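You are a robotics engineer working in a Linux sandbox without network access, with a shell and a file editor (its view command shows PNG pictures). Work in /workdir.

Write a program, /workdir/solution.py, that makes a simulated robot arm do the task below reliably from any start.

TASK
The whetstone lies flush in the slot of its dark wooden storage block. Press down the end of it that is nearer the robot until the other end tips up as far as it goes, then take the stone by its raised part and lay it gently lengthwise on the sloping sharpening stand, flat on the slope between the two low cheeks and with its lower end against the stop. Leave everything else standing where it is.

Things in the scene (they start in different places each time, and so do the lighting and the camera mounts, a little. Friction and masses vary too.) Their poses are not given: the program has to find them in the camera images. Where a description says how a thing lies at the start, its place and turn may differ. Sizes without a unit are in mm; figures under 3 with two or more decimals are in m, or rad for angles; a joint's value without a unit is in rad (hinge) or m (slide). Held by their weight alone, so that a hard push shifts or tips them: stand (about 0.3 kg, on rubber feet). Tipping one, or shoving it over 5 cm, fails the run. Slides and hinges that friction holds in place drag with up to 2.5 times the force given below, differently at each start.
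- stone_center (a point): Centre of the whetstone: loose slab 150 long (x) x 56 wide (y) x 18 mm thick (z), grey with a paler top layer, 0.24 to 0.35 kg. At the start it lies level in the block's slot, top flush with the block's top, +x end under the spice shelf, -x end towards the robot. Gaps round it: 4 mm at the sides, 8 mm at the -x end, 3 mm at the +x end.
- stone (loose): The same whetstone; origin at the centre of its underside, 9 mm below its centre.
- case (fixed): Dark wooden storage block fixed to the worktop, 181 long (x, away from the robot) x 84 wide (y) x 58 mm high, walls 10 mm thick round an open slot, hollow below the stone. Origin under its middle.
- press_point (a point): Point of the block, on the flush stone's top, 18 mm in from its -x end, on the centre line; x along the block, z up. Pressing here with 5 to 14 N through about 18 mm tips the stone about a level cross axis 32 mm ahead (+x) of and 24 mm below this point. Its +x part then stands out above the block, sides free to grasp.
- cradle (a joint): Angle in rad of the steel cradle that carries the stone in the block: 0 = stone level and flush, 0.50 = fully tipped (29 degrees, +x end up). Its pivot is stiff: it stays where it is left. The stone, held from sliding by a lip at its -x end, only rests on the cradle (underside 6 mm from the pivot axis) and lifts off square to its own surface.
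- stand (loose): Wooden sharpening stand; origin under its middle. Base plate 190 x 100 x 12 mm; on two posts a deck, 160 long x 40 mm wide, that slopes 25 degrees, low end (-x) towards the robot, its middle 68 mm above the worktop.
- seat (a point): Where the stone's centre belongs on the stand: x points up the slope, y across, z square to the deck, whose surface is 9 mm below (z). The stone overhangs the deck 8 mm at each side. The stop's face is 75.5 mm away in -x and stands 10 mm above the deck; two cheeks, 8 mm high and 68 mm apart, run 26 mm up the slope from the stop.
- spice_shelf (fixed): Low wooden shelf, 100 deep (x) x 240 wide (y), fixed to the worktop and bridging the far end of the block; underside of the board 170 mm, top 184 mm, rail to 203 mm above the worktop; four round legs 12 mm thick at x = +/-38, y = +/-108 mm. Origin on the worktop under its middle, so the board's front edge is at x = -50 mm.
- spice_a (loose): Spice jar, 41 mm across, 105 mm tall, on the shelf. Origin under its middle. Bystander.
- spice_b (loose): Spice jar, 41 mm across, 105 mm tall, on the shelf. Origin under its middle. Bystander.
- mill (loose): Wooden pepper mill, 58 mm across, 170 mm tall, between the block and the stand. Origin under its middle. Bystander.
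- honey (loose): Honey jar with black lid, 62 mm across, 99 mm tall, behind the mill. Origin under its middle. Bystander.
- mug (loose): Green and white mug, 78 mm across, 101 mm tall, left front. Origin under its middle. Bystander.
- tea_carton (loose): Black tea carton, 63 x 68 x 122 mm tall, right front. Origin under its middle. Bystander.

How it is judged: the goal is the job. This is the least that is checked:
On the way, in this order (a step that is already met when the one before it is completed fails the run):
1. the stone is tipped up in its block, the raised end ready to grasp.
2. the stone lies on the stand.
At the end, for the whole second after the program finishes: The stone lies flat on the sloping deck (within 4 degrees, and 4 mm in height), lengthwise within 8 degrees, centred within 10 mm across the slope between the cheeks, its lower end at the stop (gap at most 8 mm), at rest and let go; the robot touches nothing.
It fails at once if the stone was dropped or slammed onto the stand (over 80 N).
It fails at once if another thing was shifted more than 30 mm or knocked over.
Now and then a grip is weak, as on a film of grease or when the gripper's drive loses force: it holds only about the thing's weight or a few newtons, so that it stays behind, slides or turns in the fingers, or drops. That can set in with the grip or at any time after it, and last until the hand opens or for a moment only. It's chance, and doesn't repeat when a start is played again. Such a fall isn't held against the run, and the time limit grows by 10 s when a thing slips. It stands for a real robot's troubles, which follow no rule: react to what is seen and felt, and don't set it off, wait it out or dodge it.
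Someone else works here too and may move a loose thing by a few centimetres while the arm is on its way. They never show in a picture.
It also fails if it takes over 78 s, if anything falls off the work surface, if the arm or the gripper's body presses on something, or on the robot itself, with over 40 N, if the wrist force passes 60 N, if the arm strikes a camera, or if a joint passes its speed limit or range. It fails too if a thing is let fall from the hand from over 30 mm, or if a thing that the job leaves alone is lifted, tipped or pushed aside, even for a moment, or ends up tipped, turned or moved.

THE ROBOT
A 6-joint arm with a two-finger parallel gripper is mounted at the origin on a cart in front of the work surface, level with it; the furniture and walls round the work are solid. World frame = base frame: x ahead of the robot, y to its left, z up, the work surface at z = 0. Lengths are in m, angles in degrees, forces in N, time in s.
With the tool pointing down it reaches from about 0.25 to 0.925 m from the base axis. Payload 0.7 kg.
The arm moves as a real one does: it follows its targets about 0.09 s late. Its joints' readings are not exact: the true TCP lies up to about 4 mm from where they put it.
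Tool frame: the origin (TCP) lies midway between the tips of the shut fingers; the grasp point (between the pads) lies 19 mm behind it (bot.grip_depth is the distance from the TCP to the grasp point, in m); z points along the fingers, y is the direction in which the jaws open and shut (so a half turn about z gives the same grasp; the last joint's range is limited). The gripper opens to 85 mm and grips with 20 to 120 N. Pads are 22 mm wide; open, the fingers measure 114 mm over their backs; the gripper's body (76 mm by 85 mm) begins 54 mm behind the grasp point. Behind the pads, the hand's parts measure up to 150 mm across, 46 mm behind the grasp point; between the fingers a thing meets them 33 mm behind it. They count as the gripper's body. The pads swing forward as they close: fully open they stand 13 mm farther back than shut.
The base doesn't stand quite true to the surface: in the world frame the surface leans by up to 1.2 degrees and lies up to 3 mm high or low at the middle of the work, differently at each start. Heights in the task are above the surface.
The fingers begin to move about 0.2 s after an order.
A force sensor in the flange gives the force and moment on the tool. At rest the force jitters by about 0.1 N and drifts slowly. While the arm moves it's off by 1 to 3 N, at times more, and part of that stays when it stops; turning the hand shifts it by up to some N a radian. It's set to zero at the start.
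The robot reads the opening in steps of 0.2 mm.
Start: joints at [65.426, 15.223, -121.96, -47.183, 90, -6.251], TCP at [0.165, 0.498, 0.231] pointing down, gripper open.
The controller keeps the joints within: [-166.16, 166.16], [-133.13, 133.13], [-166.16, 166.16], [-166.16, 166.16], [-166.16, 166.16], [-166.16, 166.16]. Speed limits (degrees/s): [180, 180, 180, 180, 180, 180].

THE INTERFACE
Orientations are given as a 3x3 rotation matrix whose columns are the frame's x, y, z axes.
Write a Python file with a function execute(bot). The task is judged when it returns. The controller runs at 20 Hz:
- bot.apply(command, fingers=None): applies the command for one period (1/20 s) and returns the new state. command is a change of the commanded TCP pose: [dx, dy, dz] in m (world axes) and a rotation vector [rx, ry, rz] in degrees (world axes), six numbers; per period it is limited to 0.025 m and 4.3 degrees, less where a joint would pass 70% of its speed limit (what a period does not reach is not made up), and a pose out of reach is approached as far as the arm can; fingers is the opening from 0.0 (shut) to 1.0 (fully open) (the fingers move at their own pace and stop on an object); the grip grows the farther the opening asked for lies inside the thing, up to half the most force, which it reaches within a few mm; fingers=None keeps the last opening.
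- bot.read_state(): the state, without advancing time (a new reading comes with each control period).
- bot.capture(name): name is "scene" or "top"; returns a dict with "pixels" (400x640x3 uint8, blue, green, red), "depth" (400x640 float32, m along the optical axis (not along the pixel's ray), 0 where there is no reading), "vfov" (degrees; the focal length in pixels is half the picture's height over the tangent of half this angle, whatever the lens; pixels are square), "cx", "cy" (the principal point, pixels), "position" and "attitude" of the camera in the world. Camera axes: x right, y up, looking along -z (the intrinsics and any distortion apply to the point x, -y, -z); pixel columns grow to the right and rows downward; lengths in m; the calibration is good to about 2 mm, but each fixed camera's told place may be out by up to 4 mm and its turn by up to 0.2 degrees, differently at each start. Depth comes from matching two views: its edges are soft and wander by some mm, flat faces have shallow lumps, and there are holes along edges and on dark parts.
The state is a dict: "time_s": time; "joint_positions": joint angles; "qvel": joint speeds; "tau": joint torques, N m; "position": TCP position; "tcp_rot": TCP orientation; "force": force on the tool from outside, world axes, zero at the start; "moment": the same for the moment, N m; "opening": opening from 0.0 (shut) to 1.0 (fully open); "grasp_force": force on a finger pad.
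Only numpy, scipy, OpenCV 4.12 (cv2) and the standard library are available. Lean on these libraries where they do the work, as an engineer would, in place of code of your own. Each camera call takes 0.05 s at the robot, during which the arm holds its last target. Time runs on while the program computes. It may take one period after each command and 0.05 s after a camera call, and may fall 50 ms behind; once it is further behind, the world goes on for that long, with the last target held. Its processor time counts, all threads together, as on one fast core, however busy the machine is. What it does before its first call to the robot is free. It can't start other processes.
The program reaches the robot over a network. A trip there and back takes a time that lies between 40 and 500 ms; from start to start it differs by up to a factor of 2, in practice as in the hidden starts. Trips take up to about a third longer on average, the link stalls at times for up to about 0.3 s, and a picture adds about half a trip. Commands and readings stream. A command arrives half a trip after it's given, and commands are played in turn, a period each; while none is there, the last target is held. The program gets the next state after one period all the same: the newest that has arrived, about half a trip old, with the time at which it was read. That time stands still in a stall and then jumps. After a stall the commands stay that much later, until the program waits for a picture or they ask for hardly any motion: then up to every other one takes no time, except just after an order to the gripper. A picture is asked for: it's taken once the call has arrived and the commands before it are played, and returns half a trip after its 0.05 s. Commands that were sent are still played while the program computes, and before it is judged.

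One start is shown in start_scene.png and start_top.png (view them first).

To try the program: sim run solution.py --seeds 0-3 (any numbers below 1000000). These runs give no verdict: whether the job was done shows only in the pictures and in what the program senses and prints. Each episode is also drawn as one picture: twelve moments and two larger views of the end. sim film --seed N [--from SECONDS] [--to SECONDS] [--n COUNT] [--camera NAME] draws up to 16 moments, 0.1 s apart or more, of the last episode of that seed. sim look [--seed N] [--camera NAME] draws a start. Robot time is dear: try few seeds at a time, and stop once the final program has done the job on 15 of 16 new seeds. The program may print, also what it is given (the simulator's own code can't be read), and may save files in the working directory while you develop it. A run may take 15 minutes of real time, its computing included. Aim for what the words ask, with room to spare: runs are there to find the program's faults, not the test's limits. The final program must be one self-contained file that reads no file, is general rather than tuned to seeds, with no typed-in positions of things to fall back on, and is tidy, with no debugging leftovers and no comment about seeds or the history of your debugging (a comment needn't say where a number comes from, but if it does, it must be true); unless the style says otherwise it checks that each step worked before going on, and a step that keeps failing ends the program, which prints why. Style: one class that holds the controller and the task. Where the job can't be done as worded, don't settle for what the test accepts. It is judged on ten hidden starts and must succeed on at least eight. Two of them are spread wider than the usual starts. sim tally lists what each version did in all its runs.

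View /workdir/start_scene.png

View /workdir/start_top.png

```bash
cd /workdir; ls -la; sim --help; sim run --help; sim look --help; sim film --help; nproc; python3 -c "import numpy, scipy, cv2; print(numpy.__version__, scipy.__version__, cv2.__version__)"; python3 -c "import matplotlib"
```

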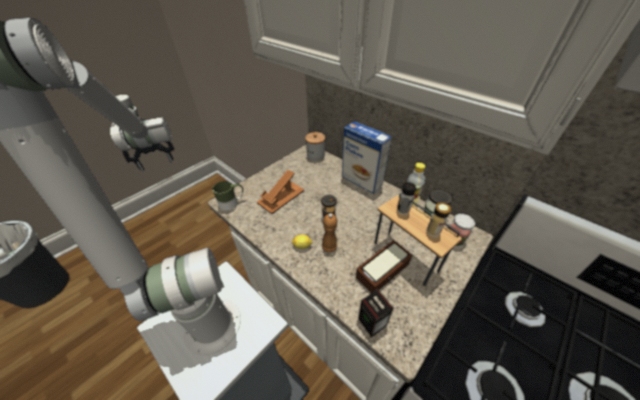

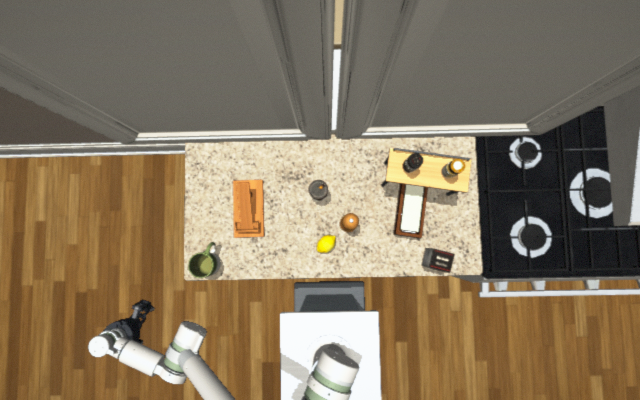

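```text
total 760
drwxr-xr-x  3 agent agent   4096 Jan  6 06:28 .
drwxr-xr-x 23 root  root    4096 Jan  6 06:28 ..
drwxr-xr-x  2 agent agent   4096 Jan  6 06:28 pics
-rw-r--r--  1 agent agent 364369 Jan  1  1970 start_scene.png
-rw-r--r--  1 agent agent 400154 Jan  1  1970 start_top.png
usage: sim [-h] {run,look,film,tally} ...

positional arguments:
  {run,look,film,tally}

options:
  -h, --help            show this help message and exit
usage: sim run [-h] [--seeds SEEDS] [--film] program

positional arguments:
  program

options:
  -h, --help     show this help message and exit
  --seeds SEEDS
  --film
usage: sim look [-h] [--seed SEED] [--camera CAMERA]

options:
  -h, --help       show this help message and exit
  --seed SEED
  --camera CAMERA
usage: sim film [-h] [--seed SEED] [--from START] [--to STOP] [--n N]
                [--camera CAMERA]

options:
  -h, --help       show this help message and exit
  --seed SEED
  --from START
  --to STOP
  --n N
  --camera CAMERA
4
2.3.5 1.16.1 4.12.0
Traceback (most recent call last):
  File "<string>", line 1, in <module>
    import matplotlib
ModuleNotFoundError: No module named 'matplotlib'
```

```bash
cd /workdir; mkdir -p data; cat > grab.py <<'E'
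import numpy as np, pickle, time, os
def execute(bot):
    out={'s':bot.read_state(),'top':[], 'scene':[]}
    for i in range(4):
        for n in ('top','scene'):
            out[n].append(bot.capture(n))
            print(n, bot.read_state()['time_s'])
    print(out['s'], bot.grip_depth, [a for a in dir(bot) if not a.startswith('_')])
    for n in ('top','scene'):
        print({k:v for k,v in out[n][0].items() if k not in('pixels','depth')})
    k=len(os.listdir('/workdir/data'))
    pickle.dump(out,open('/workdir/data/g%d.pkl'%k,'wb'))
E
time sim run grab.py --seeds 0; ls data pics
```

```text
seed 0: ran (3.13 s)
  peaks (forces smoothed over 0.04 s; joint_speed as a share of its limit): {'wrist_N': 0.02, 'joint_speed': 0.0}
  printed:
    top 0.1667
    scene 0.4083
    top 0.625
    scene 0.8583
    top 1.0667
    scene 1.3
    top 1.55
    scene 1.7667
    {'time_s': 0.0, 'joint_positions': array([  65.42604565,   15.25302669, -121.98634982,  -47.16226765,
             90.00036248,   -6.25120602]), 'qvel': array([ 0.08280129, -0.04514509, -0.17018431, -0.06773756, -0.1550797 ,
           -0.00354811]), 'tau': array([-3.13583466e-02, -1.69424815e+01,  9.12519932e+00, -2.52659911e+00,
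           -9.08101193e-03,  8.43224640e-03]), 'position': array([0.16491492, 0.4980894 , 0.23078748]), 'tcp_rot': array([[ 3.14369011e-01,  9.49300693e-01, -5.65429093e-04],
           [ 9.49299920e-01, -3.14369482e-01, -1.22127627e-03],
           [-1.33711206e-03, -1.52830379e-04, -9.99999094e-01]]), 'force': array([0., 0., 0.]), 'moment': array([-4.96448958e-05, -6.98519544e-04,  4.22541737e-04]), 'grasp_force': 0.0, 'opening': 1.0003747072599531} 0.0187 ['PlanningError', 'apply', 'capture', 'grip_depth', 'read_state']
    {'vfov': 48.71119831494958, 'cx': 320.77612488900417, 'cy': 196.3503516152596, 'position': array([0.41177225, 0.00882055, 1.44098071]), 'attitude': array([[ 0.00409634,  0.99666294, -0.08152421],
           [-0.99994872,  0.00332747, -0.00956482],
           [-0.00926164,  0.08155921,  0.99662547]])}
    {'vfov': 73.11592720398062, 'cx': 326.13407607791004, 'cy': 197.6933863877189, 'position': array([-0.00902847, -0.47972847,  0.78119015]), 'attitude': array([[ 0.6615919 ,  0.5314424 , -0.52902281],
           [-0.74916969,  0.43809378, -0.49680843],
           [-0.03226346,  0.72501229,  0.68797983]])}
1 run
data:
g0.pkl

pics:

real	0m7.401s
user	0m0.017s
sys	0m0.008s
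```

```bash
cd /workdir; sim run grab.py --seeds 1-7 | grep -v -E "array|\[|^ +[-0-9]" | head -90; cat > viz.py <<'E'
import numpy as np, pickle, cv2, sys
def cloud(c):
    d=c['depth'];h,w=d.shape;f=h/2/np.tan(np.radians(c['vfov'])/2)
    u,v=np.meshgrid(np.arange(w),np.arange(h))
    p=np.stack([(u-c['cx'])/f*d,-(v-c['cy'])/f*d,-d],-1)
    return p@c['attitude'].T+c['position']
if __name__=='__main__':
    g=pickle.load(open('data/g%s.pkl'%sys.argv[1],'rb'))
    rows=[]
    for n,(a,b,c_,d) in (('top',(120,290,170,500)),('scene',(150,350,190,520))):
        c=g[n][0];P=cloud(c)
        z=cv2.applyColorMap(np.clip((P[...,2]+.02)/.22*255,0,255).astype(np.uint8),cv2.COLORMAP_TURBO);z[c['depth']==0]=0
        for k,im in enumerate((c['pixels'],z)):
            rows.append(cv2.resize(im[a:b,c_:d],None,fx=4,fy=4,interpolation=cv2.INTER_NEAREST))
        cv2.imwrite('v_%s.png'%n,np.vstack(rows[-2:]))
E
python3 viz.py 0
```

View /workdir/v_top.png

View /workdir/v_scene.png

```text
seed 1: ran (2.91 s)
  peaks (forces smoothed over 0.04 s; joint_speed as a share of its limit): {'wrist_N': 0.02, 'joint_speed': 0.0}
  printed:
    top 0.1417
    scene 0.3583
    top 0.5417
    scene 0.75
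    top 0.9417
    scene 1.1333
    top 1.3417
    scene 1.5667
seed 2: ran (2.54 s)
  peaks (forces smoothed over 0.04 s; joint_speed as a share of its limit): {'wrist_N': 0.02, 'joint_speed': 0.0}
  printed:
    top 0.2
    scene 0.35
    top 0.5
    scene 0.6417
    top 0.775
    scene 0.925
    top 1.075
    scene 1.2167
seed 3: ran (2.94 s)
  peaks (forces smoothed over 0.04 s; joint_speed as a share of its limit): {'wrist_N': 0.02, 'joint_speed': 0.0}
  printed:
    top 0.15
    scene 0.3583
    top 0.5583
    scene 0.7667
    top 0.975
    scene 1.175
    top 1.375
    scene 1.575
seed 4: ran (2.58 s)
  peaks (forces smoothed over 0.04 s; joint_speed as a share of its limit): {'wrist_N': 0.02, 'joint_speed': 0.0}
  printed:
    top 0.1167
    scene 0.2833
    top 0.4417
    scene 0.6083
    top 0.775
    scene 0.925
    top 1.0833
    scene 1.2417
seed 5: ran (2.66 s)
  peaks (forces smoothed over 0.04 s; joint_speed as a share of its limit): {'wrist_N': 0.02, 'joint_speed': 0.0}
  printed:
    top 0.1167
    scene 0.4667
    top 0.6167
    scene 0.75
    top 0.9
    scene 1.0417
    top 1.1917
    scene 1.3333
seed 6: ran (2.63 s)
  peaks (forces smoothed over 0.04 s; joint_speed as a share of its limit): {'wrist_N': 0.02, 'joint_speed': 0.0}
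  printed:
    top 0.1167
    scene 0.2583
    top 0.4167
    scene 0.5667
    top 0.7
    scene 0.8417
    top 0.95
    scene 1.2917
seed 7: ran (2.63 s)
  peaks (forces smoothed over 0.04 s; joint_speed as a share of its limit): {'wrist_N': 0.02, 'joint_speed': 0.0}
  printed:
    top 0.125
    scene 0.2917
    top 0.4583
    scene 0.6333
    top 0.7917
    scene 0.9583
    top 1.1333
    scene 1.275
7 run
```

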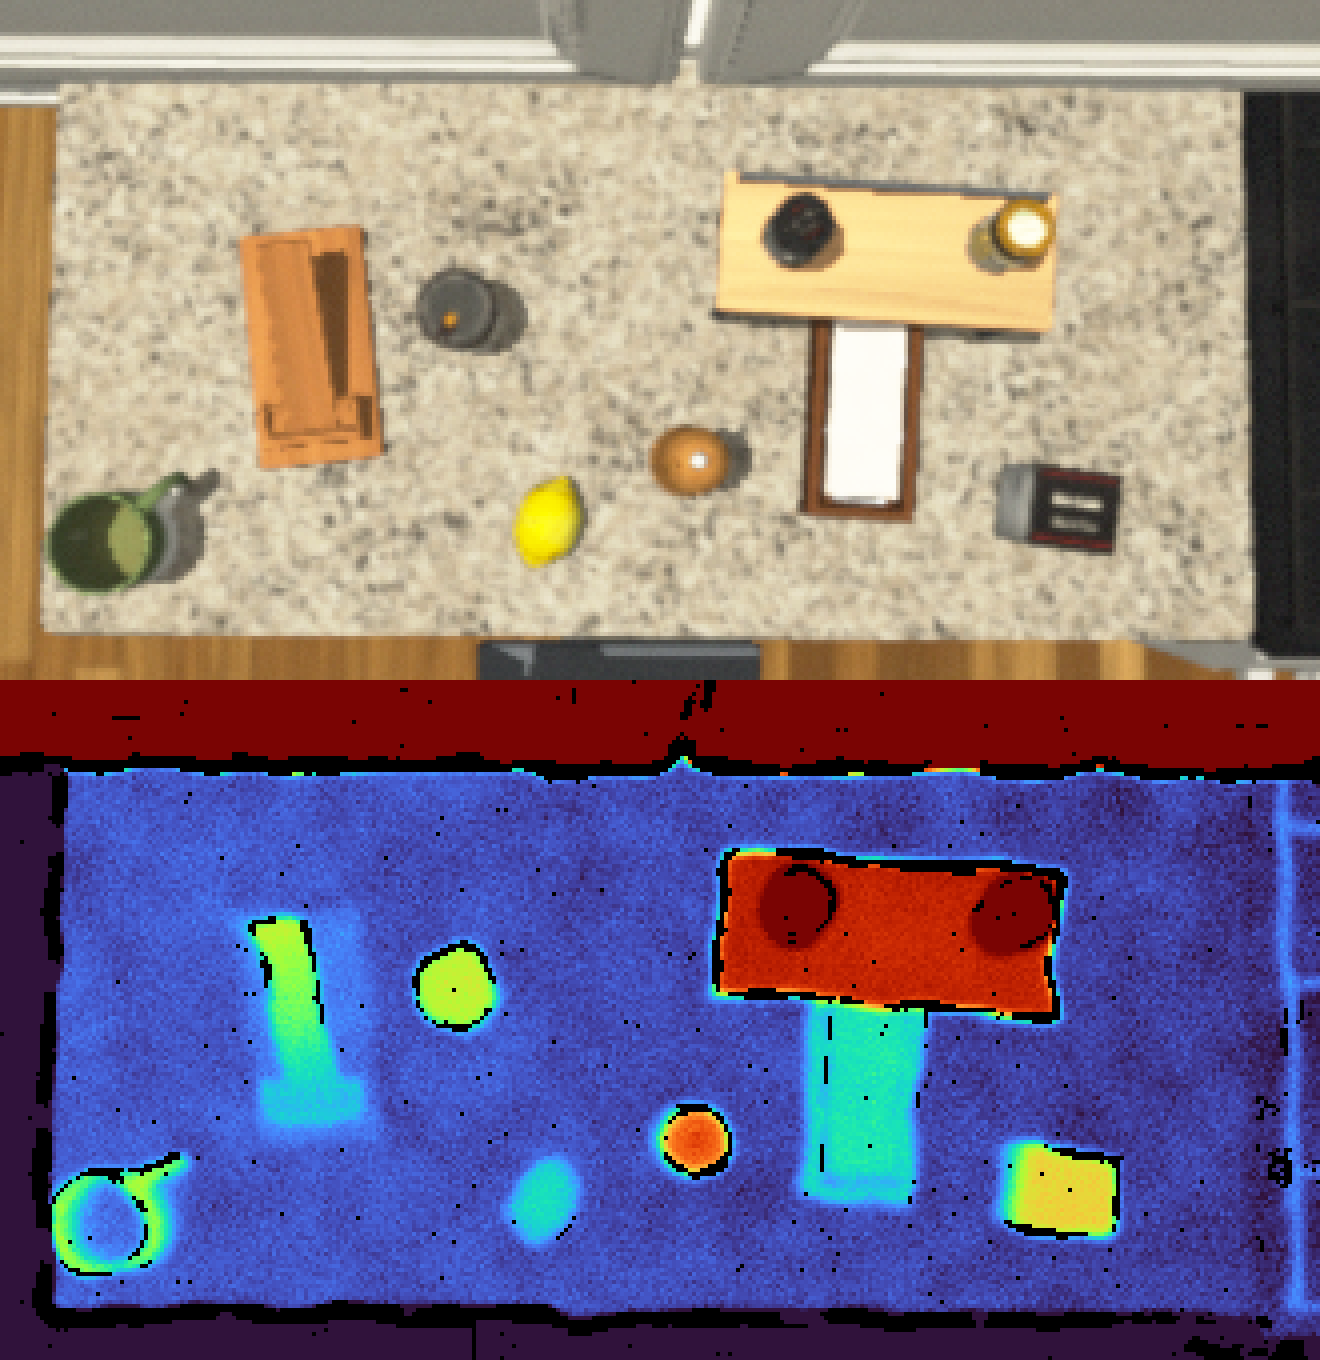

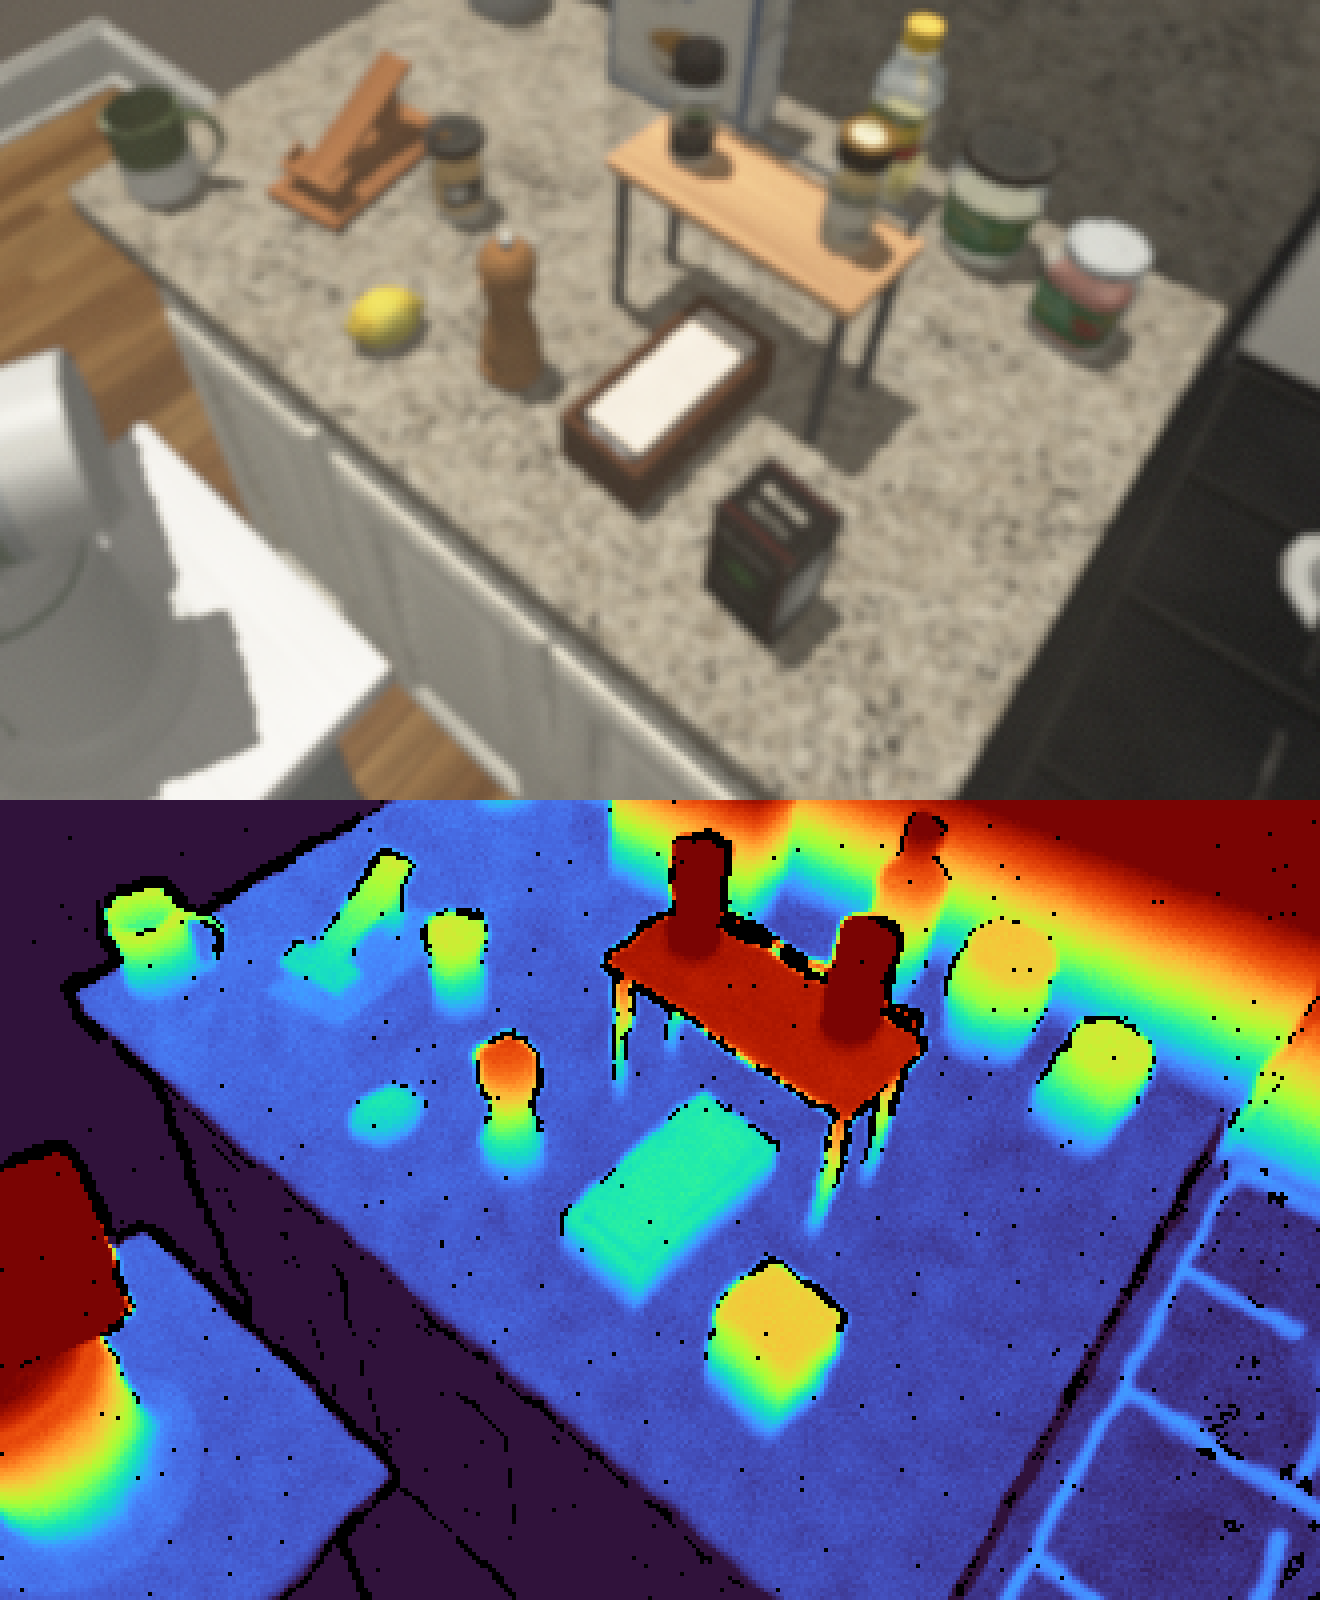

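```bash
cd /workdir; cat > v2.py <<'E'
from viz import *
ims=[];sc=[]
for i in range(8):
    g=pickle.load(open('data/g%d.pkl'%i,'rb'))
    ims.append(cv2.resize(g['top'][0]['pixels'][110:300,160:510],None,fx=2.2,fy=2.2,interpolation=cv2.INTER_CUBIC))
    sc.append(cv2.resize(g['scene'][0]['pixels'][130:350,170:520],None,fx=2.2,fy=2.2,interpolation=cv2.INTER_CUBIC))
    for n in('top','scene'):
        c=g[n][0];print(i,n,c['position'].round(3),round(c['vfov'],2),round(c['cx'],1),round(c['cy'],1), np.nanstd(np.where((c['depth']>0)&(g[n][1]['depth']>0),c['depth']-g[n][1]['depth'],np.nan)[200:260,250:400]))
    print(g['s']['joint_positions'].round(1),g['s']['position'].round(3))
for n,l in(('a',ims),('b',sc)):
    cv2.imwrite(n+'.png',np.vstack([np.hstack(l[i:i+2]) for i in range(0,8,2)]))
E
python3 v2.py
```

View /workdir/a.png

View /workdir/b.png

```text
0 top [0.412 0.009 1.441] 48.71 320.8 196.4 0.005518519
0 scene [-0.009 -0.48   0.781] 73.12 326.1 197.7 0.00415531
[  65.4   15.3 -122.   -47.2   90.    -6.3] [0.165 0.498 0.231]
1 top [0.437 0.015 1.437] 48.71 320.8 196.4 0.005028914
1 scene [ 0.019 -0.452  0.797] 73.12 326.1 197.7 0.0037616089
[  65.4   15.3 -122.   -47.2   90.    -6.3] [0.165 0.498 0.231]
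2 top [ 0.385 -0.002  1.453] 48.71 320.8 196.4 0.0056301346
2 scene [-0.02  -0.466  0.783] 73.12 326.1 197.7 0.0045057926
[  65.4   15.3 -122.   -47.2   90.    -6.3] [0.165 0.498 0.231]
3 top [0.432 0.017 1.437] 48.71 320.8 196.4 0.005127142
3 scene [ 0.012 -0.447  0.819] 73.12 326.1 197.7 0.0036139293
[  65.4   15.3 -122.   -47.2   90.    -6.3] [0.165 0.498 0.231]
4 top [ 0.393 -0.013  1.461] 48.71 320.8 196.4 0.005678937
4 scene [-0.016 -0.484  0.785] 73.12 326.1 197.7 0.0048975935
[  65.4   15.3 -122.   -47.2   90.    -6.3] [0.165 0.498 0.231]
5 top [ 0.39  -0.013  1.461] 48.71 320.8 196.4 0.0053018914
5 scene [-0.003 -0.458  0.777] 73.12 326.1 197.7 0.003692199
[  65.4   15.3 -122.   -47.2   90.    -6.3] [0.165 0.498 0.231]
6 top [ 0.419 -0.012  1.465] 48.71 320.8 196.4 0.0052374424
6 scene [ 0.02  -0.448  0.817] 73.12 326.1 197.7 0.0041995477
[  65.4   15.3 -122.   -47.2   90.    -6.3] [0.165 0.498 0.231]
7 top [0.402 0.    1.432] 48.71 320.8 196.4 0.004838628
7 scene [-0.03  -0.479  0.771] 73.12 326.1 197.7 0.0040597348
[  65.4   15.3 -122.   -47.2   90.    -6.3] [0.165 0.498 0.231]
```

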